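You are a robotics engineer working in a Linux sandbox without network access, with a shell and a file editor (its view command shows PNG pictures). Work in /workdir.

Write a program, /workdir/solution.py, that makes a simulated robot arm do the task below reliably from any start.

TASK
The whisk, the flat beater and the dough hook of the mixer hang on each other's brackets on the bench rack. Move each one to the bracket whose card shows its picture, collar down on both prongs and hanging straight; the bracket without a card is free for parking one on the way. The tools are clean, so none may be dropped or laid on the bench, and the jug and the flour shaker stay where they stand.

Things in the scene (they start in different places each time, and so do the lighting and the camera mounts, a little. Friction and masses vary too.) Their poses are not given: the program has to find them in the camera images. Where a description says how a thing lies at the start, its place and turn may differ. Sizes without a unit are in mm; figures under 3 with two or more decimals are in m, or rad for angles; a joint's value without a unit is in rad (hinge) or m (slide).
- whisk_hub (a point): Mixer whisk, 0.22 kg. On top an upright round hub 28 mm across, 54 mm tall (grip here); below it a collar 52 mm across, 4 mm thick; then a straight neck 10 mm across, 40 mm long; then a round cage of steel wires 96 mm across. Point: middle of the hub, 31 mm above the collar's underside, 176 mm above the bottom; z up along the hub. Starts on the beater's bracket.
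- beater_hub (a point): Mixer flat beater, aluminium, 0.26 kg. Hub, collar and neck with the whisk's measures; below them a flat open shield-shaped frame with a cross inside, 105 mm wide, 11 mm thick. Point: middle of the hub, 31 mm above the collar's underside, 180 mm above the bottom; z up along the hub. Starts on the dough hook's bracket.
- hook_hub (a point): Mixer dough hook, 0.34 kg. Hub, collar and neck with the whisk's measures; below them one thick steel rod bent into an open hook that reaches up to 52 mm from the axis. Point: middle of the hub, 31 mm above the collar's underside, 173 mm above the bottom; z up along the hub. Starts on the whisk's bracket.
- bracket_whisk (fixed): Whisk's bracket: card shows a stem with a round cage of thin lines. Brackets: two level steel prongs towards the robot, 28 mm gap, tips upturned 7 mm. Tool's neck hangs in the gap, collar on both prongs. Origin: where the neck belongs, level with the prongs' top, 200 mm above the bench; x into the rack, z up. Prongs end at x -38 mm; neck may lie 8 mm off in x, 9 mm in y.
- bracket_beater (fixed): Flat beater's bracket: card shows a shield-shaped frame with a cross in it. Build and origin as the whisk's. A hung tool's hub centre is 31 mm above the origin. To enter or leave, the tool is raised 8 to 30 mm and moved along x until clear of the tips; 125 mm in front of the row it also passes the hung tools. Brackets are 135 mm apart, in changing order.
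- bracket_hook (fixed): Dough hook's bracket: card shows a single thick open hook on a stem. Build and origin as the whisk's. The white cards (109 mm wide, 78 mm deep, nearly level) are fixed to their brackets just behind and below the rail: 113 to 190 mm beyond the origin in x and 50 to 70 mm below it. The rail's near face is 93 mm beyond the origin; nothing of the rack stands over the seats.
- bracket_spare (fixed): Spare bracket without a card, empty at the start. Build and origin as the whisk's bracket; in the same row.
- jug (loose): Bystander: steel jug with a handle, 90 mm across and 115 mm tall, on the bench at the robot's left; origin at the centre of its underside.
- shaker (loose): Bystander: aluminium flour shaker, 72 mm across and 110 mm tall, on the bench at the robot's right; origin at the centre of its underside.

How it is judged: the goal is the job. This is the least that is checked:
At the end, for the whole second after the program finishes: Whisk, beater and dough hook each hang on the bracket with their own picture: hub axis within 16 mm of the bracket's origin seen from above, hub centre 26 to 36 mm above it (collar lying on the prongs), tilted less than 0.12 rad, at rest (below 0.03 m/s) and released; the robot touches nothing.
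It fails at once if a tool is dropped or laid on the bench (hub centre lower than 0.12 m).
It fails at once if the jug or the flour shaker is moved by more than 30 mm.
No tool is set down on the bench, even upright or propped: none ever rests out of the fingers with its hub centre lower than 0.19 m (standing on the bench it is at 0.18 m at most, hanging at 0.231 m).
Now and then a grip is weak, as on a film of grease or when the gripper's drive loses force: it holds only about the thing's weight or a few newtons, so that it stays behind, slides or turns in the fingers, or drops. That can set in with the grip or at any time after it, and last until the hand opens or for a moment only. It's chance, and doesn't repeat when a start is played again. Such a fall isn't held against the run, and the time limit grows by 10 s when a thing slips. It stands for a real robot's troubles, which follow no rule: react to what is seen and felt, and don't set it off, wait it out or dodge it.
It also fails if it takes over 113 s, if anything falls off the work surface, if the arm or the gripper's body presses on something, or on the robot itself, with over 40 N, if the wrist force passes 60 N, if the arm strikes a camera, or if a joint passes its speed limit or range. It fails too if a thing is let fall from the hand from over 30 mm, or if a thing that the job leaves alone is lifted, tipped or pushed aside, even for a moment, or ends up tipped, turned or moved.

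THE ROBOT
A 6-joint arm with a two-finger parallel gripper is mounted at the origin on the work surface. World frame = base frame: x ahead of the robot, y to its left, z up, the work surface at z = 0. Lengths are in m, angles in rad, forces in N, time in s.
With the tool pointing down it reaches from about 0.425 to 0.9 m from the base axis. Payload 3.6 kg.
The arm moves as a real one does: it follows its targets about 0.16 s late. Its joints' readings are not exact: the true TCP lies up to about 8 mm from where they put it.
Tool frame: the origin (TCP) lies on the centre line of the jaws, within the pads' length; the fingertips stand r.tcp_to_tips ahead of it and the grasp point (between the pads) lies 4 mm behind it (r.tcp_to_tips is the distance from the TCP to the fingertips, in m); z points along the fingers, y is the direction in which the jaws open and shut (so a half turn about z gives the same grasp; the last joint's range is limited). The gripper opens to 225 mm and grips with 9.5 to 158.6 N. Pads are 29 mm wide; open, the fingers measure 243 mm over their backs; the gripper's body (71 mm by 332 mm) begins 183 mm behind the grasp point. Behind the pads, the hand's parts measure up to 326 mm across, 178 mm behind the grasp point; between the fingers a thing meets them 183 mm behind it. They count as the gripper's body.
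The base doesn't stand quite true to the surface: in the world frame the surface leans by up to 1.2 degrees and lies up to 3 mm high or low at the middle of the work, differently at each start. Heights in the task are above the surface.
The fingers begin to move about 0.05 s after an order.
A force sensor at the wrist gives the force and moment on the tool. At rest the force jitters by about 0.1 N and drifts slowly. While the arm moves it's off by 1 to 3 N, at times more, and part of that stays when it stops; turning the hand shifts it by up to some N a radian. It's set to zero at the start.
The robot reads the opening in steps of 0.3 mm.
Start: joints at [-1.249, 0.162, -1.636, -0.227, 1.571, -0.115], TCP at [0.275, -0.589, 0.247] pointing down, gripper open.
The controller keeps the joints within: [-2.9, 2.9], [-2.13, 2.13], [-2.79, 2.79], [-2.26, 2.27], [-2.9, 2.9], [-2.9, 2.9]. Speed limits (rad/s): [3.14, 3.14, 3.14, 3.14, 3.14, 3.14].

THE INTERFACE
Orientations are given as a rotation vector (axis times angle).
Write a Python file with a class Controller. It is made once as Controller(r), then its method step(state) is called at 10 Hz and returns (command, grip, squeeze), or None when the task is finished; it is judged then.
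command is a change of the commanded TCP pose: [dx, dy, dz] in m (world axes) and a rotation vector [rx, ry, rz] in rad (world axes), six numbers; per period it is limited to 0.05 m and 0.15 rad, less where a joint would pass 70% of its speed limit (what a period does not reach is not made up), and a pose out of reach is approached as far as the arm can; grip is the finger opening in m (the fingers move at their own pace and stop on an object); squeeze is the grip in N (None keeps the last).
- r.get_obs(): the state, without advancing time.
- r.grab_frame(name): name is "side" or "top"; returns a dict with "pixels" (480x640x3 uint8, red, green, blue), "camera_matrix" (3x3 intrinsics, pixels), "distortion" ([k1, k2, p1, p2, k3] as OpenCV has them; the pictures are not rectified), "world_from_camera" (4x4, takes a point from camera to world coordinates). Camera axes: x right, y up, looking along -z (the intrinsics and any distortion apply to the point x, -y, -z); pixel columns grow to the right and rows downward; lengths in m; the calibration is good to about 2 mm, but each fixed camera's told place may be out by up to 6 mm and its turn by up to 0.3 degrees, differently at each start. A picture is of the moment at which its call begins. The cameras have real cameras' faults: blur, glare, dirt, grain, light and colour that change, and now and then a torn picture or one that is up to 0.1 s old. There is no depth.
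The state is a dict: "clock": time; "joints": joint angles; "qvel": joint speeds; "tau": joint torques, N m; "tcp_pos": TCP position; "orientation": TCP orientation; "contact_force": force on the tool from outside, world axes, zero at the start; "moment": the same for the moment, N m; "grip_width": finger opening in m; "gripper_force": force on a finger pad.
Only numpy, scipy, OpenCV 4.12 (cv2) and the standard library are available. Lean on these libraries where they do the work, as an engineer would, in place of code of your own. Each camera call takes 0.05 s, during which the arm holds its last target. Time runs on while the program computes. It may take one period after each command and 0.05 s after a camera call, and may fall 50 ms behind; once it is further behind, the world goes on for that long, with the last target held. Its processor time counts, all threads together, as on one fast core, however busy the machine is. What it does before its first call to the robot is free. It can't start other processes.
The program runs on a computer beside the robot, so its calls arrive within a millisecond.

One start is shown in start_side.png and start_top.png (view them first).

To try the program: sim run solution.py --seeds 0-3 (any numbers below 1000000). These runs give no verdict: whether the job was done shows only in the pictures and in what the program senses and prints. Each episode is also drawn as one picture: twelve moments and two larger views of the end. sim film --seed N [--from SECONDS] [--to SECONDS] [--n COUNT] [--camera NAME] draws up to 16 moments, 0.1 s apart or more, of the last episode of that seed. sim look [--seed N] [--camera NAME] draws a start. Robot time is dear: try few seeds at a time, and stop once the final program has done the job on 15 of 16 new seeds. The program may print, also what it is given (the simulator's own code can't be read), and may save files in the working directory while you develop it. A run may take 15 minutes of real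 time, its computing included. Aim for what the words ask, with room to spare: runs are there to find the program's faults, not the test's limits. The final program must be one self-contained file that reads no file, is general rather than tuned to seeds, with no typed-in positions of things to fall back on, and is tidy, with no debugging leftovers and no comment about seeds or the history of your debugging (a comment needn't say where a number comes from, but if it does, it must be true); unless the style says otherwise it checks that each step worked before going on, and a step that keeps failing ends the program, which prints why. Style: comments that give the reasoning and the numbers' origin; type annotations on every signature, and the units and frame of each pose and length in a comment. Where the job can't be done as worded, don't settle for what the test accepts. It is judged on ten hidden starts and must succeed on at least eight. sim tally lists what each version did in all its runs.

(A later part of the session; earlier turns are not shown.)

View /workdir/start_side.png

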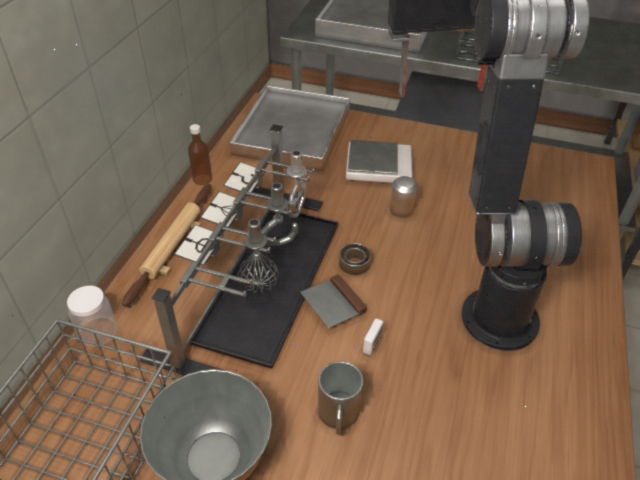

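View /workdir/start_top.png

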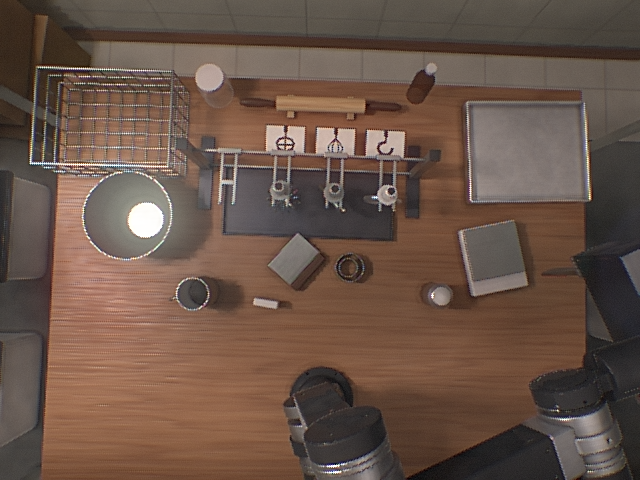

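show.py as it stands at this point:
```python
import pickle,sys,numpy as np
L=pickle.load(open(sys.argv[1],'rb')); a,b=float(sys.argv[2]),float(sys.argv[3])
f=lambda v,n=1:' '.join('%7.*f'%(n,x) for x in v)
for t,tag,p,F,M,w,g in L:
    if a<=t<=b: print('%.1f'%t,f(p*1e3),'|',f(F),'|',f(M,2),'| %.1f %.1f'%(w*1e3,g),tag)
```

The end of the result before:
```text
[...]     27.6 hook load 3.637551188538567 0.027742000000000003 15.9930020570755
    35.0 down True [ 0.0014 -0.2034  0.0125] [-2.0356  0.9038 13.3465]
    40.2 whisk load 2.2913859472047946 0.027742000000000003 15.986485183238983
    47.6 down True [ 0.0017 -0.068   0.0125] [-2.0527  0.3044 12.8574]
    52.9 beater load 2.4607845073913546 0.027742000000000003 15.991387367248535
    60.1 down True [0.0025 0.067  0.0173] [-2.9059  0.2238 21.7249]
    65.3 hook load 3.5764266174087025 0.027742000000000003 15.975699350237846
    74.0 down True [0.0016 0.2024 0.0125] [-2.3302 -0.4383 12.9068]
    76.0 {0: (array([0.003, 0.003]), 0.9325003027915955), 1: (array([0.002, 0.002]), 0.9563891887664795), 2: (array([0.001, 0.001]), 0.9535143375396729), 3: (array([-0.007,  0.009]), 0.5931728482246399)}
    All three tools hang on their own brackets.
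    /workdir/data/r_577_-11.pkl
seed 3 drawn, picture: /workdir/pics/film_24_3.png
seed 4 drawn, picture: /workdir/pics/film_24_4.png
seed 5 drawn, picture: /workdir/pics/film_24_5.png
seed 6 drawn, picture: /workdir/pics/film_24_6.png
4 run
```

```bash
cd /workdir; python3 show.py data/r_658_-29.pkl 63.2 68.8 | cut -c1-130; echo; python3 show.py data/r_658_-29.pkl 74.6 83| cut -c1-130; echo;  python3 show.py data/r_609_14.pkl 50.5 53| cut -c1-130; echo; python3 show.py data/r_577_-11.pkl 51.6 60.8| cut -c1-130
```

View /workdir/pics/film_24_4.png

```text
63.2     1.7   -68.0    12.6 |     0.4     0.2     0.6 |   -0.00    0.03   -0.00 | 45.5 0.0 transfer/lift/set_fingers 
63.4     1.7   -68.0    12.6 |     0.5    -0.1     0.5 |    0.00    0.02    0.00 | 32.0 0.0 transfer/lift/set_fingers 
63.5     1.7   -68.0    12.6 |     0.1    -0.4     0.9 |    0.01    0.15   -0.00 | 27.7 16.0 transfer/lift/set_fingers 
63.5     1.7   -68.0    12.6 |     0.1    -0.4     0.7 |    0.00    0.15   -0.01 | 27.7 16.0 transfer/lift/move 
63.6     1.7   -68.0    12.6 |     0.1    -0.3     0.9 |    0.00    0.15    0.01 | 27.7 16.0 transfer/lift/move 
63.8     1.7   -68.0    12.6 |     0.3    -0.3     0.8 |   -0.01    0.13    0.02 | 27.7 16.0 transfer/lift/move 
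63.9     0.6   -67.8    12.6 |     1.0    -0.0    -1.8 |    0.01   -0.08    0.00 | 27.7 16.0 transfer/lift/move 
64.0    -0.6   -67.6    14.9 |     0.9    -0.5    -4.0 |   -0.04   -0.00    0.00 | 27.7 16.0 transfer/lift/move 
64.0     0.3   -67.8    21.7 |     0.4     0.1    -1.9 |    0.08   -0.05    0.01 | 27.7 16.0 transfer/lift/move 
64.2     1.2   -68.3    28.5 |     0.7    -0.2    -0.5 |   -0.01   -0.01    0.01 | 27.7 16.0 transfer/lift/move 
64.2     1.5   -68.3    32.7 |     0.1    -0.1    -1.3 |   -0.01    0.01   -0.01 | 27.7 16.0 transfer/lift/move 
64.3     1.6   -68.4    34.4 |     0.8    -0.1    -1.8 |    0.00    0.03   -0.00 | 27.7 16.0 transfer/lift/move 
64.5     1.5   -68.3    34.9 |     0.7    -0.2    -2.1 |    0.00    0.05   -0.00 | 27.7 16.0 transfer/lift/move 
64.5     1.5   -68.3    34.9 |     0.6    -0.2    -1.8 |    0.01    0.03   -0.00 | 27.7 16.0 transfer/lift/move 
64.7     1.6   -68.3    34.9 |    -0.5     0.1    -3.1 |    0.05    0.21    0.01 | 27.7 16.0 transfer/lift/move 
64.8     3.2   -68.6    35.0 |     1.2    -0.0    -0.9 |   -0.01   -0.07    0.01 | 27.7 16.0 transfer/lift/move 
64.8     2.8   -68.5    32.8 |     0.6    -0.3    -2.3 |    0.00    0.05    0.00 | 27.7 16.0 transfer/lift/move 
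65.0     2.3   -68.5    31.0 |     0.5    -0.0    -2.7 |    0.00    0.06    0.01 | 27.7 16.0 transfer/lift/move 
65.0     2.1   -68.4    30.2 |    -0.6    -0.2    -1.7 |    0.02    0.18    0.01 | 27.7 16.0 transfer/lift/mean_force 
65.2     2.0   -68.4    29.0 |     0.6    -0.2    -1.9 |    0.01    0.04    0.02 | 27.7 16.0 transfer/lift/mean_force 
65.2     1.8   -68.3    27.9 |     0.5    -0.1    -2.0 |    0.00    0.04    0.01 | 27.7 16.0 transfer/leave/move 
65.3     1.7   -68.3    27.3 |     0.6    -0.1    -2.4 |    0.00    0.06    0.02 | 27.7 16.0 transfer/leave/move 
65.5     1.7   -68.3    27.4 |     0.4    -0.1    -2.0 |   -0.01    0.06    0.01 | 27.7 16.0 transfer/leave/move 
65.5     1.2   -68.2    27.2 |     2.0    -0.3    -3.4 |   -0.03   -0.17   -0.00 | 27.7 16.0 transfer/leave/move 
65.7    -1.8   -67.8    28.6 |     0.7    -0.3    -3.7 |    0.01    0.03    0.00 | 27.7 16.0 transfer/leave/move 
65.8    -4.0   -67.5    33.0 |     0.7    -0.1    -0.6 |   -0.02   -0.08    0.01 | 27.7 16.0 transfer/leave/move 
65.8    -7.9   -66.9    34.8 |     0.5     0.1    -1.6 |   -0.02    0.02    0.00 | 27.7 16.0 transfer/leave/move 
66.0   -12.4   -66.2    35.2 |     0.6     1.5    -1.8 |    0.23    0.01    0.02 | 27.7 16.0 transfer/leave/move 
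66.0   -16.1   -66.2    35.3 |    -2.0    -0.3    -2.2 |    0.02    0.44    0.00 | 27.7 16.0 transfer/leave/move 
66.2   -16.1   -66.2    35.3 |     0.1    -0.3    -3.1 |   -0.01    0.17    0.01 | 27.7 16.0 transfer/leave/move 
66.2   -14.6   -66.5    35.6 |     0.2    -0.0    -2.0 |    0.00    0.14   -0.00 | 27.7 16.0 transfer/leave/move 
66.3   -11.1   -67.0    36.0 |     0.1     0.2    -1.9 |    0.01    0.09    0.01 | 27.7 16.0 transfer/leave/move 
66.5    -7.0   -67.7    36.0 |     0.9    -0.1    -1.7 |    0.00    0.00   -0.01 | 27.7 16.0 transfer/leave/move 
66.5    -3.5   -68.2    35.7 |     0.6    -0.0    -1.9 |   -0.01   -0.03   -0.00 | 27.7 16.0 transfer/leave/move 
66.7    -1.2   -68.6    35.5 |     0.9    -0.3    -1.9 |   -0.02   -0.03   -0.01 | 27.7 16.0 transfer/leave/move 
66.8    -0.4   -68.7    35.4 |     0.6    -0.1    -1.9 |   -0.01    0.00   -0.01 | 27.7 16.0 transfer/set_down/mean_force 
66.8    -0.1   -68.7    35.5 |     0.5    -0.1    -2.0 |   -0.01    0.03    0.00 | 27.7 10.0 transfer/set_down/move 
67.0    -0.0   -68.8    35.4 |     0.6    -0.4    -1.6 |    0.01    0.04   -0.01 | 27.7 10.0 transfer/set_down/move 
67.0    -0.1   -68.8    35.0 |     0.4    -0.1    -2.0 |   -0.00    0.05   -0.00 | 27.7 10.0 transfer/set_down/move 
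67.2     0.6   -68.9    34.7 |     1.0    -0.5    -1.2 |   -0.02    0.01    0.01 | 27.7 10.0 transfer/set_down/move 
67.2     1.6   -68.6    33.6 |     0.6    -0.2    -1.4 |   -0.01    0.02    0.01 | 27.7 10.0 transfer/set_down/move 
67.3     1.0   -68.2    30.5 |     0.4     0.1    -2.0 |    0.02    0.05   -0.00 | 27.7 10.0 transfer/set_down/move 
67.5     0.5   -68.0    27.9 |     0.4     0.0    -2.2 |    0.01    0.05   -0.01 | 27.7 10.0 transfer/set_down/move 
67.5     0.3   -67.9    25.6 |     0.5    -0.2    -2.0 |    0.01    0.04   -0.00 | 27.7 10.0 transfer/set_down/move 
67.7     0.2   -67.8    23.5 |     0.6    -0.0    -1.7 |    0.02    0.05    0.01 | 27.7 10.0 transfer/set_down/move 
67.8     0.2   -67.8    21.5 |     0.4    -0.3    -1.9 |   -0.01    0.02    0.00 | 27.7 10.0 transfer/set_down/move 
67.8     0.1   -67.8    19.6 |     0.5    -0.1    -1.8 |   -0.01    0.03    0.00 | 27.7 10.0 transfer/set_down/move 
68.0     0.1   -67.8    17.7 |     0.9    -0.0    -1.9 |   -0.01    0.04    0.02 | 27.7 10.0 transfer/set_down/move 
68.0     0.1   -67.8    15.8 |     0.6    -0.2    -2.0 |    0.01    0.05    0.01 | 27.7 10.0 transfer/set_down/move 
68.2     0.1   -67.8    13.9 |     0.2    -0.3    -2.0 |   -0.01    0.03    0.02 | 27.7 10.0 transfer/set_down/move 
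68.2     0.5   -67.8    12.5 |    -0.6    -0.1     6.6 |    0.09    0.45   -0.00 | 27.7 10.0 transfer/set_down/move 
68.3     1.5   -68.0    12.5 |    -1.4    -0.1    10.2 |    0.24    0.75   -0.00 | 27.7 10.0 transfer/set_down/release/wait 
68.5     1.5   -68.0    12.4 |     1.3    -0.2     1.8 |   -0.04   -0.08    0.01 | 30.6 0.0 transfer/set_down/release/wait 
68.5     1.2   -68.0    12.2 |     0.1    -0.2     1.1 |   -0.02    0.09    0.00 | 42.3 0.0 transfer/set_down/release 
68.7    -0.1   -67.7    11.4 |     0.5    -0.1     0.3 |   -0.00    0.04    0.01 | 55.5 0.0 transfer/find_hubs/travel/move 
68.8    -0.9   -67.6    10.9 |     0.2    -0.2    -1.1 |    0.00    0.07    0.01 | 59.5 0.0 transfer/find_hubs/travel/move 

74.6     1.3   -67.8    32.8 |     0.5    -0.5    -2.4 |   -0.01    0.07    0.01 | 27.7 16.0 transfer/lift/move 
74.7     0.8   -67.9    31.1 |     0.6    -0.1    -2.5 |   -0.02    0.08    0.01 | 27.7 16.0 transfer/lift/move 
74.8     0.6   -68.0    30.3 |    -0.5    -0.2    -1.4 |    0.03    0.20    0.01 | 27.7 16.0 transfer/lift/mean_force 
74.9     0.4   -67.9    29.0 |     0.9     0.1    -2.2 |    0.01    0.05    0.00 | 27.7 16.0 transfer/lift/mean_force 
75.0     0.2   -67.9    27.9 |     0.3    -0.1    -2.3 |    0.01    0.05   -0.00 | 27.7 16.0 transfer/leave/move 
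75.1     0.1   -67.9    27.3 |     0.6    -0.3    -2.3 |    0.01    0.06    0.00 | 27.7 16.0 transfer/leave/move 
75.2     0.2   -67.9    27.3 |     0.3    -0.3    -2.0 |   -0.01    0.05    0.01 | 27.7 16.0 transfer/leave/move 
75.3    -0.4   -67.8    27.1 |     1.4    -0.8    -3.7 |   -0.04   -0.12    0.03 | 27.7 16.0 transfer/leave/move 
75.4    -3.5   -67.3    28.7 |     0.2    -0.4    -3.3 |   -0.00    0.05    0.01 | 27.7 16.0 transfer/leave/move 
75.5    -5.7   -67.0    33.2 |     0.8     0.1    -0.6 |   -0.03   -0.08    0.01 | 27.7 16.0 transfer/leave/move 
75.6    -9.7   -66.4    34.9 |     0.3    -0.1    -1.3 |   -0.01    0.03   -0.00 | 27.7 16.0 transfer/leave/move 
75.7   -14.2   -65.8    35.2 |     0.6    -0.6    -1.8 |    0.02    0.04    0.01 | 27.7 16.0 transfer/leave/move 
75.8   -19.0   -66.2    35.1 |     0.2    -0.4    -2.0 |    0.00    0.04    0.01 | 27.7 16.0 transfer/leave/move 
75.9   -23.6   -66.7    34.8 |     0.5    -0.1    -2.0 |   -0.02    0.04    0.02 | 27.7 16.0 transfer/leave/move 
76.0   -28.3   -67.0    34.5 |     0.2    -0.1    -1.9 |   -0.02    0.00    0.01 | 27.7 16.0 transfer/leave/move 
76.1   -32.9   -67.3    34.4 |     0.8    -0.0    -2.3 |   -0.00   -0.01   -0.00 | 27.7 16.0 transfer/leave/move 
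76.2   -37.5   -67.6    35.0 |     1.3    -0.1    -2.0 |   -0.02   -0.06   -0.01 | 27.7 16.0 transfer/leave/move 
76.3   -43.7   -67.8    35.2 |     1.0    -0.6    -1.8 |   -0.00   -0.02   -0.01 | 27.7 16.0 transfer/leave/move 
76.4   -51.0   -67.8    35.4 |     0.4    -0.0    -1.8 |   -0.01    0.01    0.02 | 27.7 16.0 transfer/leave/move 
76.5   -58.8   -67.7    35.5 |     0.5    -0.7    -2.3 |   -0.09    0.02    0.00 | 27.7 16.0 transfer/leave/move 
76.6   -67.0   -66.4    35.5 |     0.4    -0.3    -1.7 |    0.00   -0.01    0.01 | 27.7 16.0 transfer/leave/move 
76.7   -75.8   -63.7    35.6 |     0.6    -2.5    -2.0 |   -0.27    0.04   -0.01 | 27.7 16.0 transfer/leave/move 
76.8   -85.1   -56.2    35.6 |     0.3    -0.5    -1.9 |   -0.11    0.06    0.02 | 27.7 16.0 transfer/leave/move 
76.9   -94.5   -46.4    35.8 |     0.7    -0.5    -1.7 |   -0.02    0.06    0.00 | 27.7 16.0 transfer/leave/move 
77.0  -103.7   -35.8    36.1 |    -0.0    -0.8    -2.4 |   -0.09    0.14    0.01 | 27.7 16.0 transfer/leave/move 
77.1  -111.3   -23.6    36.5 |     0.2    -1.4    -2.1 |   -0.15    0.21    0.00 | 27.7 16.0 transfer/leave/move 
77.2  -116.4    -8.3    36.7 |    -0.8    -1.7    -2.3 |   -0.17    0.24   -0.02 | 27.7 16.0 transfer/leave/move 
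77.3  -118.9    10.5    36.7 |     1.7    -0.6    -2.5 |   -0.10   -0.01    0.00 | 27.7 16.0 transfer/leave/move 
77.4  -121.2    31.4    36.8 |     0.8    -0.7    -2.6 |   -0.03    0.06    0.00 | 27.7 16.0 transfer/leave/move 
77.5  -124.2    53.0    35.3 |    -0.2    -0.7    -2.4 |   -0.02    0.25    0.01 | 27.7 16.0 transfer/leave/move 
77.6  -125.2    74.7    34.8 |     0.1    -0.8    -1.9 |   -0.01    0.06    0.01 | 27.7 16.0 transfer/leave/move 
77.7  -125.6    96.4    34.7 |     0.2    -0.0    -2.2 |   -0.02    0.07   -0.00 | 27.7 16.0 transfer/leave/move 
77.8  -125.8   117.7    34.6 |    -0.4     1.3    -1.4 |    0.12    0.13    0.02 | 27.7 16.0 transfer/leave/move 
77.9  -124.3   136.7    34.5 |    -1.9     1.1    -1.7 |    0.17    0.28   -0.01 | 27.7 16.0 transfer/leave/move 
78.0  -119.2   152.0    35.0 |    -0.6     1.6    -1.9 |    0.21    0.20    0.01 | 27.7 16.0 transfer/leave/move 
78.1  -110.9   163.4    35.4 |     0.0     0.5    -1.6 |    0.09    0.09   -0.00 | 27.7 16.0 transfer/leave/move 
78.2  -101.6   172.7    35.7 |     0.3     0.4    -1.8 |    0.01    0.06    0.02 | 27.7 16.0 transfer/leave/move 
78.3   -92.0   181.6    36.1 |     0.0     0.4    -1.6 |   -0.02    0.08    0.00 | 27.7 16.0 transfer/leave/move 
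78.4   -83.3   189.9    36.3 |     1.1     0.5    -2.3 |    0.07   -0.05    0.00 | 27.7 16.0 transfer/leave/move 
78.5   -77.2   196.4    35.8 |     1.1     0.8    -2.2 |    0.08   -0.07    0.01 | 27.7 16.0 transfer/leave/move 
78.6   -73.4   200.4    35.6 |     1.3     0.8    -2.1 |    0.10   -0.08    0.01 | 27.7 16.0 transfer/leave/move 
78.7   -72.1   201.9    35.6 |     0.7    -0.1    -2.0 |    0.02    0.01    0.01 | 27.7 16.0 transfer/enter/mean_force 
78.8   -71.8   202.2    35.6 |     0.5    -0.4    -1.9 |   -0.01    0.06    0.02 | 27.7 16.0 transfer/enter/mean_force 
78.9   -71.8   202.2    35.7 |     0.3    -0.2    -2.0 |   -0.02    0.04    0.00 | 27.7 16.0 transfer/enter/move 
79.0   -71.8   202.3    35.6 |     0.2    -0.4    -2.2 |   -0.03    0.09    0.01 | 27.7 16.0 transfer/enter/move 
79.1   -71.2   202.4    35.6 |     0.1    -0.1    -2.0 |   -0.02    0.10    0.01 | 27.7 16.0 transfer/enter/move 
79.2   -69.8   202.8    35.6 |     0.2    -0.2    -2.1 |   -0.02    0.10   -0.01 | 27.7 16.0 transfer/enter/move 
79.3   -67.6   203.4    35.6 |     0.4    -0.3    -1.8 |   -0.01    0.08    0.00 | 27.7 16.0 transfer/enter/move 
79.4   -65.0   204.1    35.5 |     0.5    -0.3    -1.9 |   -0.02    0.07   -0.01 | 27.7 16.0 transfer/enter/move 
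79.5   -62.1   204.2    35.5 |     0.3     0.1    -2.3 |    0.03    0.07    0.01 | 27.7 16.0 transfer/enter/move 
79.6   -59.0   203.7    35.5 |     0.4    -0.4    -2.2 |   -0.01    0.07    0.00 | 27.7 16.0 transfer/enter/move 
79.7   -55.8   203.1    35.5 |     0.3    -0.5    -2.2 |   -0.04    0.07    0.01 | 27.7 16.0 transfer/enter/move 
79.8   -52.6   202.7    35.5 |     0.2    -0.2    -1.8 |   -0.03    0.06    0.00 | 27.7 16.0 transfer/enter/move 
79.9   -49.6   202.5    35.5 |     0.3    -0.4    -2.2 |   -0.04    0.05    0.00 | 27.7 16.0 transfer/enter/move 
80.0   -46.6   202.3    35.5 |     0.5    -0.2    -1.8 |   -0.01    0.05    0.01 | 27.7 16.0 transfer/enter/move 
80.1   -43.6   202.3    35.5 |     0.2     0.0    -1.9 |   -0.01    0.06    0.00 | 27.7 16.0 transfer/enter/move 
80.2   -40.6   202.3    35.5 |    -0.0     0.0    -2.0 |   -0.01    0.06   -0.02 | 27.7 16.0 transfer/enter/move 
80.3   -37.6   202.2    35.5 |     0.2    -0.1    -1.8 |   -0.01    0.06   -0.01 | 27.7 16.0 transfer/enter/move 
80.4   -34.4   202.3    35.5 |     0.1    -0.5    -1.7 |   -0.01    0.07   -0.00 | 27.7 16.0 transfer/enter/move 
80.5   -30.7   202.3    35.5 |    -0.1     0.1    -2.2 |   -0.01    0.10    0.01 | 27.7 16.0 transfer/enter/move 
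80.6   -26.5   202.3    35.5 |    -0.1    -0.3    -1.9 |   -0.02    0.08    0.01 | 27.7 16.0 transfer/enter/move 
80.7   -21.7   202.3    35.5 |     0.4    -0.2    -2.1 |   -0.00    0.08   -0.00 | 27.7 16.0 transfer/enter/move 
80.8   -16.8   202.3    35.5 |    -0.2    -0.3    -2.2 |   -0.03    0.05    0.02 | 27.7 16.0 transfer/enter/move 
80.9   -11.9   202.3    35.5 |     0.4     0.1    -1.8 |   -0.01    0.06   -0.01 | 27.7 16.0 transfer/enter/move 
81.0    -7.1   202.3    35.5 |     0.9     0.1    -2.0 |   -0.02    0.01   -0.00 | 27.7 16.0 transfer/enter/move 
81.1    -3.3   202.3    35.5 |     0.8    -0.2    -1.8 |   -0.01   -0.02    0.01 | 27.7 16.0 transfer/enter/move 
81.2    -1.0   202.2    35.5 |     1.2    -0.2    -2.0 |   -0.02   -0.03    0.01 | 27.7 16.0 transfer/enter/move 
81.3    -0.1   202.3    35.5 |     0.7    -0.2    -2.1 |   -0.02    0.04    0.01 | 27.7 16.0 transfer/set_down/mean_force 
81.4     0.1   202.3    35.6 |     0.5    -0.2    -1.9 |   -0.01    0.05    0.02 | 27.7 10.0 transfer/set_down/move 
81.5     0.1   202.3    35.5 |     0.7    -0.3    -1.9 |   -0.02    0.07    0.01 | 27.7 10.0 transfer/set_down/move 
81.6     0.1   202.3    35.1 |     0.4    -0.2    -2.0 |   -0.02    0.05   -0.00 | 27.7 10.0 transfer/set_down/move 
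81.7     0.7   202.4    34.9 |     1.5     0.1    -0.7 |    0.03   -0.04    0.00 | 27.7 10.0 transfer/set_down/move 
81.8     1.5   202.6    33.5 |     0.7    -0.3    -1.1 |   -0.03    0.04   -0.01 | 27.7 10.0 transfer/set_down/move 
81.9     0.9   202.5    30.5 |     0.3     0.0    -2.5 |   -0.01    0.10    0.00 | 27.7 10.0 transfer/set_down/move 
82.0     0.5   202.4    27.9 |     0.5    -0.1    -2.1 |   -0.01    0.06    0.01 | 27.7 10.0 transfer/set_down/move 
82.1     0.3   202.4    25.6 |    -0.1     0.3    -1.1 |    0.01    0.07    0.00 | 27.7 10.0 transfer/set_down/move 
82.2     0.6   202.2    24.0 |     0.8    -2.0     1.6 |   -0.41    0.06    0.01 | 27.7 10.0 transfer/set_down/move 
82.3     0.5   202.2    22.4 |     0.4     0.2    -0.1 |    0.21   -0.00    0.01 | 27.7 10.0 transfer/set_down/release/wait 
82.4     0.6   201.9    22.3 |     0.8    -0.4     0.2 |   -0.06    0.05    0.00 | 30.6 0.0 transfer/set_down/release/wait 
82.5     0.6   201.6    22.3 |     1.1    -0.2     0.9 |   -0.04   -0.03    0.02 | 42.3 0.0 transfer/set_down/release 
82.6    -0.5   201.3    21.5 |     0.5    -0.4    -0.4 |   -0.03    0.07    0.02 | 55.5 0.0 find_hubs/travel/move 
82.7    -0.3   201.4    22.4 |     0.4    -0.1    -0.7 |   -0.01    0.04    0.01 | 59.5 0.0 find_hubs/travel/move 
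82.8     0.0   201.4    25.3 |     0.3    -0.0    -1.0 |   -0.02    0.03   -0.01 | 60.1 0.0 find_hubs/travel/move 
82.9     0.0   201.4    31.2 |     0.8     0.1    -2.8 |   -0.02   -0.01    0.01 | 60.1 0.0 find_hubs/travel/move 
83.0     0.4   201.4    43.5 |    -0.1     0.4    -1.2 |   -0.01    0.01    0.00 | 60.1 0.0 find_hubs/travel/move 

50.6    -0.9   203.3    12.6 |    -0.2    -1.0     0.6 |   -0.26    0.10    0.02 | 27.7 16.0 transfer/lift/move 
50.7    -0.9   203.3    12.6 |    -0.3    -1.1     0.5 |   -0.27    0.10    0.03 | 27.7 16.0 transfer/lift/move 
50.8    -2.2   203.0    12.4 |     0.2    -0.1    -2.3 |    0.03   -0.02    0.02 | 27.7 16.0 transfer/lift/move 
50.9    -3.0   202.8    15.0 |    -0.0    -0.9    -3.1 |   -0.19    0.08    0.01 | 27.7 16.0 transfer/lift/move 
51.0    -2.2   203.1    21.9 |    -0.6    -0.9    -1.2 |   -0.21    0.10    0.02 | 27.7 16.0 transfer/lift/move 
51.1    -1.4   203.4    28.6 |    -0.6    -0.9    -0.8 |   -0.22    0.08    0.02 | 27.7 16.0 transfer/lift/move 
51.2    -1.2   203.6    32.8 |    -0.4    -0.9    -0.4 |   -0.23    0.11    0.02 | 27.7 16.0 transfer/lift/move 
51.3    -1.1   203.6    34.4 |    -0.4    -0.8    -1.1 |   -0.23    0.09    0.01 | 27.7 16.0 transfer/lift/move 
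51.4    -1.2   203.6    34.9 |    -0.4    -0.9    -1.4 |   -0.23    0.10    0.03 | 27.7 16.0 transfer/lift/move 
51.5    -1.2   203.6    34.9 |    -0.4    -0.7    -1.3 |   -0.24    0.11    0.02 | 27.7 16.0 transfer/lift/move 
51.6    -1.1   203.6    34.9 |    -1.5    -1.1    -2.4 |   -0.26    0.32    0.02 | 27.7 16.0 transfer/lift/move 
51.7     0.5   204.1    35.1 |     0.5    -0.9     2.8 |   -0.29   -0.02    0.02 | 27.7 16.0 transfer/lift/move 
51.8     0.5   204.1    33.3 |    -0.1     1.3     1.6 |    0.33    0.04    0.02 | 27.7 16.0 transfer/lift/move 
51.9    -0.0   203.9    31.5 |    -0.3     0.9     1.5 |    0.29    0.04    0.02 | 27.7 16.0 transfer/lift/move 
52.0    -0.4   203.8    30.5 |    -1.2     0.3     2.8 |    0.19    0.22    0.04 | 27.7 16.0 transfer/lift/mean_force 
52.1    -0.6   203.7    29.1 |    -0.5     0.5     1.9 |    0.26    0.04    0.02 | 27.7 16.0 transfer/lift/mean_force 
52.2    -0.8   203.6    28.0 |    -0.1     0.5     1.8 |    0.27    0.05    0.02 | 27.7 16.0 transfer/release/wait 
52.3    -1.0   203.4    27.1 |    -0.3    -0.8     0.1 |   -0.14    0.09    0.04 | 30.6 0.0 transfer/release/wait 
52.4    -1.1   203.2    26.6 |     0.1    -0.8     0.2 |   -0.14    0.07    0.03 | 42.3 0.0 transfer/release 
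52.5    -1.1   203.2    26.4 |    -0.1    -0.5     0.2 |   -0.13    0.07    0.03 | 55.2 0.0 transfer/lift/reach/travel/move 
52.6    -1.0   203.2    26.3 |    -0.2    -1.0     0.9 |   -0.15    0.06    0.00 | 59.5 0.0 transfer/lift/reach/travel/move 
52.7    -0.8   203.2    24.9 |    -0.2    -0.4     1.1 |   -0.12    0.09    0.03 | 60.1 0.0 transfer/lift/reach/travel/move 
52.8    -0.8   203.2    21.3 |    -0.6    -0.6     0.7 |   -0.13    0.08    0.02 | 60.1 0.0 transfer/lift/reach/travel/move 
52.9    -0.9   203.1    16.8 |    -0.1    -0.3    -0.0 |   -0.10    0.08    0.02 | 60.1 0.0 transfer/lift/reach/travel/move 
53.0    -0.9   203.0    13.7 |    -0.5    -0.5    -0.9 |   -0.13    0.08    0.03 | 60.1 0.0 transfer/lift/reach/travel/move 

51.6     3.8   199.8    22.1 |    -0.6    -0.0    -1.8 |   -0.02    0.01   -0.02 | 27.7 16.0 transfer/lift/move 
51.8     4.7   200.0    28.8 |    -0.1    -0.4    -0.9 |   -0.02    0.05   -0.01 | 27.7 16.0 transfer/lift/move 
51.9     5.0   200.1    32.9 |    -0.4     0.1    -1.0 |   -0.03    0.07   -0.01 | 27.7 16.0 transfer/lift/move 
52.0     5.0   200.1    34.5 |    -0.7     0.2    -1.5 |   -0.04    0.09   -0.01 | 27.7 16.0 transfer/lift/move 
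52.0     5.0   200.1    34.9 |    -0.8     0.1    -1.9 |   -0.04    0.12   -0.01 | 27.7 16.0 transfer/lift/move 
52.1     5.0   200.1    34.9 |    -0.8     0.3    -2.2 |   -0.03    0.09   -0.02 | 27.7 16.0 transfer/lift/move 
52.2     5.0   200.1    34.9 |    -1.8    -0.2    -3.5 |   -0.08    0.30   -0.02 | 27.7 16.0 transfer/lift/move 
52.4     6.7   200.5    35.1 |    -0.1    -0.0    -1.0 |   -0.04   -0.01   -0.02 | 27.7 16.0 transfer/lift/move 
52.5     6.4   200.4    32.9 |    -0.6    -0.0    -2.2 |   -0.05    0.14   -0.02 | 27.7 16.0 transfer/lift/move 
52.5     5.9   200.3    31.1 |    -0.7    -0.1    -2.1 |   -0.05    0.12   -0.02 | 27.7 16.0 transfer/lift/move 
52.6     5.7   200.2    29.9 |    -0.8     0.1    -1.7 |   -0.02    0.10   -0.01 | 27.7 16.0 transfer/lift/mean_force 
52.8     5.4   200.2    28.5 |    -0.5    -0.0    -2.4 |   -0.05    0.09   -0.03 | 27.7 16.0 transfer/lift/mean_force 
52.9     5.2   200.1    27.6 |    -0.6     0.1    -2.1 |   -0.03    0.10   -0.02 | 27.7 16.0 transfer/leave/move 
53.0     5.2   200.1    27.2 |    -0.5     0.3    -2.3 |   -0.01    0.11   -0.03 | 27.7 16.0 transfer/leave/move 
53.0     5.2   200.1    27.2 |    -0.3    -1.2    -2.2 |   -0.27    0.06   -0.02 | 27.7 16.0 transfer/leave/move 
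53.1     4.3   200.7    26.7 |     0.8     0.5    -1.7 |   -0.00   -0.17   -0.01 | 27.7 16.0 transfer/leave/move 
53.2     0.4   201.0    27.0 |    -0.4    -0.1    -3.2 |   -0.04    0.07   -0.01 | 27.7 16.0 transfer/leave/move 
53.4    -2.1   201.6    30.9 |    -0.8    -0.2    -2.3 |   -0.03    0.10   -0.01 | 27.7 16.0 transfer/leave/move 
53.5    -3.3   202.4    35.8 |     0.2     0.4    -0.0 |    0.01   -0.07   -0.02 | 27.7 16.0 transfer/leave/move 
53.5    -7.1   202.5    37.0 |    -0.7     0.1    -1.2 |   -0.04    0.09   -0.02 | 27.7 16.0 transfer/leave/move 
53.6   -11.8   202.3    36.5 |    -0.9     0.1    -1.7 |   -0.04    0.11   -0.02 | 27.7 16.0 transfer/leave/move 
53.8   -16.3   202.2    36.0 |    -0.4    -0.5    -1.5 |   -0.04    0.09   -0.01 | 27.7 16.0 transfer/leave/move 
53.9   -20.5   202.1    35.7 |    -0.6    -0.1    -2.4 |   -0.03    0.11   -0.01 | 27.7 16.0 transfer/leave/move 
54.0   -24.7   202.0    35.5 |    -0.4     0.0    -2.2 |   -0.03    0.08   -0.00 | 27.7 16.0 transfer/leave/move 
54.0   -28.8   202.0    35.4 |    -0.5     0.4    -2.0 |   -0.04    0.06   -0.01 | 27.7 16.0 transfer/leave/move 
54.1   -33.5   202.0    35.3 |    -0.2    -0.1    -2.0 |   -0.03    0.02   -0.00 | 27.7 16.0 transfer/leave/move 
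54.2   -39.1   201.9    35.2 |    -0.2     0.1    -2.2 |   -0.03    0.02   -0.02 | 27.7 16.0 transfer/leave/move 
54.4   -45.9   202.0    35.3 |    -0.4    -0.1    -2.1 |   -0.04    0.05   -0.03 | 27.7 16.0 transfer/leave/move 
54.5   -53.1   202.0    35.5 |    -0.3     0.2    -2.0 |   -0.04    0.08   -0.03 | 27.7 16.0 transfer/leave/move 
54.5   -60.5   201.9    35.7 |    -0.6     0.5    -2.2 |    0.05    0.09   -0.02 | 27.7 16.0 transfer/leave/move 
54.6   -68.2   200.3    36.1 |    -0.4     0.0    -2.2 |   -0.01    0.02   -0.01 | 27.7 16.0 transfer/leave/move 
54.8   -77.4   197.1    36.2 |    -1.1     1.8    -1.7 |    0.25    0.09    0.00 | 27.7 16.0 transfer/leave/move 
54.9   -87.1   189.2    36.0 |    -0.3     0.7    -2.4 |    0.05    0.11   -0.01 | 27.7 16.0 transfer/leave/move 
55.0   -96.5   179.4    35.9 |    -0.8    -0.3    -2.4 |   -0.06    0.09   -0.02 | 27.7 16.0 transfer/leave/move 
55.0  -105.7   169.4    35.9 |    -1.2     0.7    -1.9 |    0.09    0.18   -0.02 | 27.7 16.0 transfer/leave/move 
55.1  -113.5   157.5    35.9 |    -2.1     0.5    -1.8 |    0.11    0.25   -0.01 | 27.7 16.0 transfer/leave/move 
55.2  -118.2   142.9    35.8 |    -2.2     0.4    -2.5 |    0.01    0.36   -0.02 | 27.7 16.0 transfer/leave/move 
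55.4  -118.4   127.8    35.7 |    -2.6    -0.9    -1.9 |   -0.13    0.32   -0.02 | 27.7 16.0 transfer/leave/move 
55.5  -115.2   114.5    35.7 |    -0.1    -1.0    -1.9 |   -0.19    0.03   -0.01 | 27.7 16.0 transfer/leave/move 
55.5  -112.3   104.1    33.3 |    -2.9    -0.1    -3.8 |   -0.12    0.39   -0.02 | 27.7 16.0 transfer/leave/move 
55.6  -105.4    95.4    32.4 |    -1.3     0.1    -3.2 |   -0.06    0.23   -0.02 | 27.7 16.0 transfer/leave/move 
55.8   -95.2    87.3    33.8 |    -0.1     0.6    -1.6 |   -0.02    0.04   -0.01 | 27.7 16.0 transfer/leave/move 
55.9   -85.8    79.4    34.5 |     0.9     0.1    -1.4 |   -0.11   -0.04   -0.02 | 27.7 16.0 transfer/leave/move 
56.0   -78.7    73.0    34.8 |     0.4    -0.3    -1.8 |   -0.17   -0.06   -0.02 | 27.7 16.0 transfer/leave/move 
56.0   -74.4    69.1    35.0 |     0.3    -0.4    -1.6 |   -0.16   -0.06   -0.02 | 27.7 16.0 transfer/leave/move 
56.1   -72.7    67.7    35.2 |    -0.4    -0.3    -1.7 |   -0.07    0.04   -0.02 | 27.7 16.0 transfer/enter/mean_force 
56.2   -72.2    67.4    35.3 |    -0.7     0.1    -1.8 |   -0.05    0.08   -0.02 | 27.7 16.0 transfer/enter/mean_force 
56.4   -72.1    67.4    35.4 |    -0.5     0.1    -1.9 |   -0.03    0.09   -0.02 | 27.7 16.0 transfer/enter/move 
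56.5   -71.9    67.4    35.5 |    -0.8     0.0    -1.8 |   -0.02    0.13   -0.02 | 27.7 16.0 transfer/enter/move 
56.5   -71.2    67.4    35.5 |    -1.1     0.2    -1.6 |   -0.03    0.12   -0.03 | 27.7 16.0 transfer/enter/move 
56.6   -69.6    67.4    35.5 |    -0.7     0.2    -1.9 |   -0.03    0.13   -0.02 | 27.7 16.0 transfer/enter/move 
56.8   -67.1    67.4    35.5 |    -0.6     0.0    -1.9 |   -0.01    0.10   -0.03 | 27.7 16.0 transfer/enter/move 
56.9   -64.3    67.4    35.5 |    -0.4     0.2    -2.0 |   -0.02    0.09   -0.02 | 27.7 16.0 transfer/enter/move 
57.0   -61.4    67.4    35.5 |    -0.6     0.1    -1.8 |   -0.03    0.08   -0.01 | 27.7 16.0 transfer/enter/move 
57.0   -58.4    67.4    35.5 |    -0.8    -0.1    -2.1 |   -0.03    0.09   -0.02 | 27.7 16.0 transfer/enter/move 
57.1   -55.4    67.4    35.5 |    -0.6     0.1    -1.8 |   -0.04    0.10   -0.02 | 27.7 16.0 transfer/enter/move 
57.2   -52.5    67.4    35.5 |    -0.7     0.1    -2.1 |   -0.03    0.08   -0.02 | 27.7 16.0 transfer/enter/move 
57.4   -49.5    67.4    35.5 |    -0.7     0.1    -2.3 |   -0.04    0.07   -0.02 | 27.7 16.0 transfer/enter/move 
57.5   -46.5    67.4    35.5 |    -1.0     0.8    -2.3 |    0.05    0.09   -0.03 | 27.7 16.0 transfer/enter/move 
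57.5   -43.6    67.2    35.5 |    -0.4    -0.1    -1.8 |   -0.04    0.08   -0.01 | 27.7 16.0 transfer/enter/move 
57.6   -40.6    67.1    35.5 |    -0.5     0.1    -2.1 |   -0.01    0.08   -0.02 | 27.7 16.0 transfer/enter/move 
57.8   -37.6    67.1    35.5 |    -0.7    -0.1    -1.9 |   -0.05    0.11   -0.01 | 27.7 16.0 transfer/enter/move 
57.9   -34.4    67.1    35.5 |    -0.8    -0.1    -2.2 |   -0.03    0.11   -0.03 | 27.7 16.0 transfer/enter/move 
58.0   -30.7    67.1    35.5 |    -0.8     0.1    -2.3 |   -0.05    0.13   -0.02 | 27.7 16.0 transfer/enter/move 
58.0   -26.4    67.1    35.5 |    -0.8    -0.0    -1.9 |   -0.02    0.12   -0.02 | 27.7 16.0 transfer/enter/move 
58.1   -21.7    67.1    35.5 |    -0.7    -0.0    -1.7 |   -0.01    0.10   -0.02 | 27.7 16.0 transfer/enter/move 
58.2   -16.8    67.1    35.5 |    -0.6     0.1    -1.8 |   -0.03    0.11   -0.01 | 27.7 16.0 transfer/enter/move 
58.4   -11.9    67.1    35.5 |    -0.3    -0.2    -1.7 |   -0.02    0.08   -0.03 | 27.7 16.0 transfer/enter/move 
58.5    -7.1    67.1    35.5 |    -0.3     0.2    -2.0 |   -0.03    0.02   -0.03 | 27.7 16.0 transfer/enter/move 
58.5    -3.3    67.1    35.5 |    -0.1     0.1    -1.8 |   -0.03    0.01   -0.01 | 27.7 16.0 transfer/enter/move 
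58.6    -0.9    67.1    35.5 |     0.0     0.4    -1.8 |   -0.02   -0.00   -0.03 | 27.7 16.0 transfer/enter/move 
58.8    -0.1    67.1    35.5 |    -0.6    -0.2    -1.8 |   -0.02    0.05   -0.02 | 27.7 16.0 transfer/set_down/mean_force 
58.9     0.1    67.1    35.6 |    -0.8    -0.1    -2.2 |   -0.02    0.07   -0.02 | 27.7 10.0 transfer/set_down/move 
59.0     0.2    67.1    35.5 |    -1.7    -0.1    -2.6 |   -0.04    0.20   -0.02 | 27.7 10.0 transfer/set_down/move 
59.0     1.5    67.1    36.0 |    -0.6    -0.4    -1.8 |   -0.02    0.08   -0.03 | 27.7 10.0 transfer/set_down/move 
59.1     3.4    67.1    36.6 |     0.4     0.1    -0.3 |   -0.05   -0.04   -0.01 | 27.7 10.0 transfer/set_down/move 
59.2     3.1    67.1    34.4 |    -0.3    -0.4    -2.2 |   -0.09    0.10   -0.00 | 27.7 10.0 transfer/set_down/move 
59.4     1.9    67.1    31.0 |    -0.8     0.0    -2.4 |   -0.03    0.09   -0.01 | 27.7 10.0 transfer/set_down/move 
59.5     1.1    67.1    28.2 |    -0.8    -0.0    -1.9 |   -0.02    0.09   -0.01 | 27.7 10.0 transfer/set_down/move 
59.5     0.7    67.1    25.8 |    -0.7     0.0    -2.2 |   -0.03    0.09   -0.02 | 27.7 10.0 transfer/set_down/move 
59.6     0.5    67.1    23.7 |    -0.5     0.1    -2.4 |   -0.02    0.10   -0.02 | 27.7 10.0 transfer/set_down/move 
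59.8     0.3    67.1    21.6 |    -0.4     0.1    -2.1 |   -0.05    0.10   -0.02 | 27.7 10.0 transfer/set_down/move 
59.9     0.3    67.1    19.7 |    -0.7     0.1    -2.2 |   -0.03    0.08   -0.02 | 27.7 10.0 transfer/set_down/move 
60.0     0.2    67.1    17.7 |    -1.2     0.3     0.5 |   -0.14    0.12   -0.01 | 27.7 10.0 transfer/set_down/move 
60.0     1.4    67.0    17.4 |    -2.9    -1.5    12.4 |   -0.37    0.97   -0.00 | 27.7 10.0 transfer/set_down/move 
60.1     2.5    67.0    17.3 |    -3.7     0.1    19.5 |    0.05    1.40   -0.03 | 27.7 10.0 transfer/set_down/release/wait 
60.2     2.3    67.0    16.8 |     0.0    -0.7     1.6 |   -0.13    0.01   -0.03 | 30.6 0.0 transfer/set_down/release/wait 
60.4     0.6    67.0    15.3 |    -0.3    -0.1     0.1 |   -0.05    0.10   -0.01 | 42.3 0.0 transfer/set_down/release 
60.5    -0.0    67.0    15.2 |    -0.5    -0.0    -0.2 |   -0.04    0.08   -0.02 | 55.5 0.0 transfer/lift/reach/travel/move 
60.5     0.6    67.0    16.5 |    -0.7    -0.3    -0.2 |   -0.01    0.07   -0.02 | 59.5 0.0 transfer/lift/reach/travel/move 
60.6     0.8    67.0    19.0 |    -0.5     0.3    -0.4 |   -0.03    0.07   -0.03 | 60.1 0.0 transfer/lift/reach/travel/move 
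60.8     0.7    67.0    24.9 |    -0.6    -0.3    -3.4 |   -0.04    0.04   -0.01 | 60.1 0.0 transfer/lift/reach/travel/move
```

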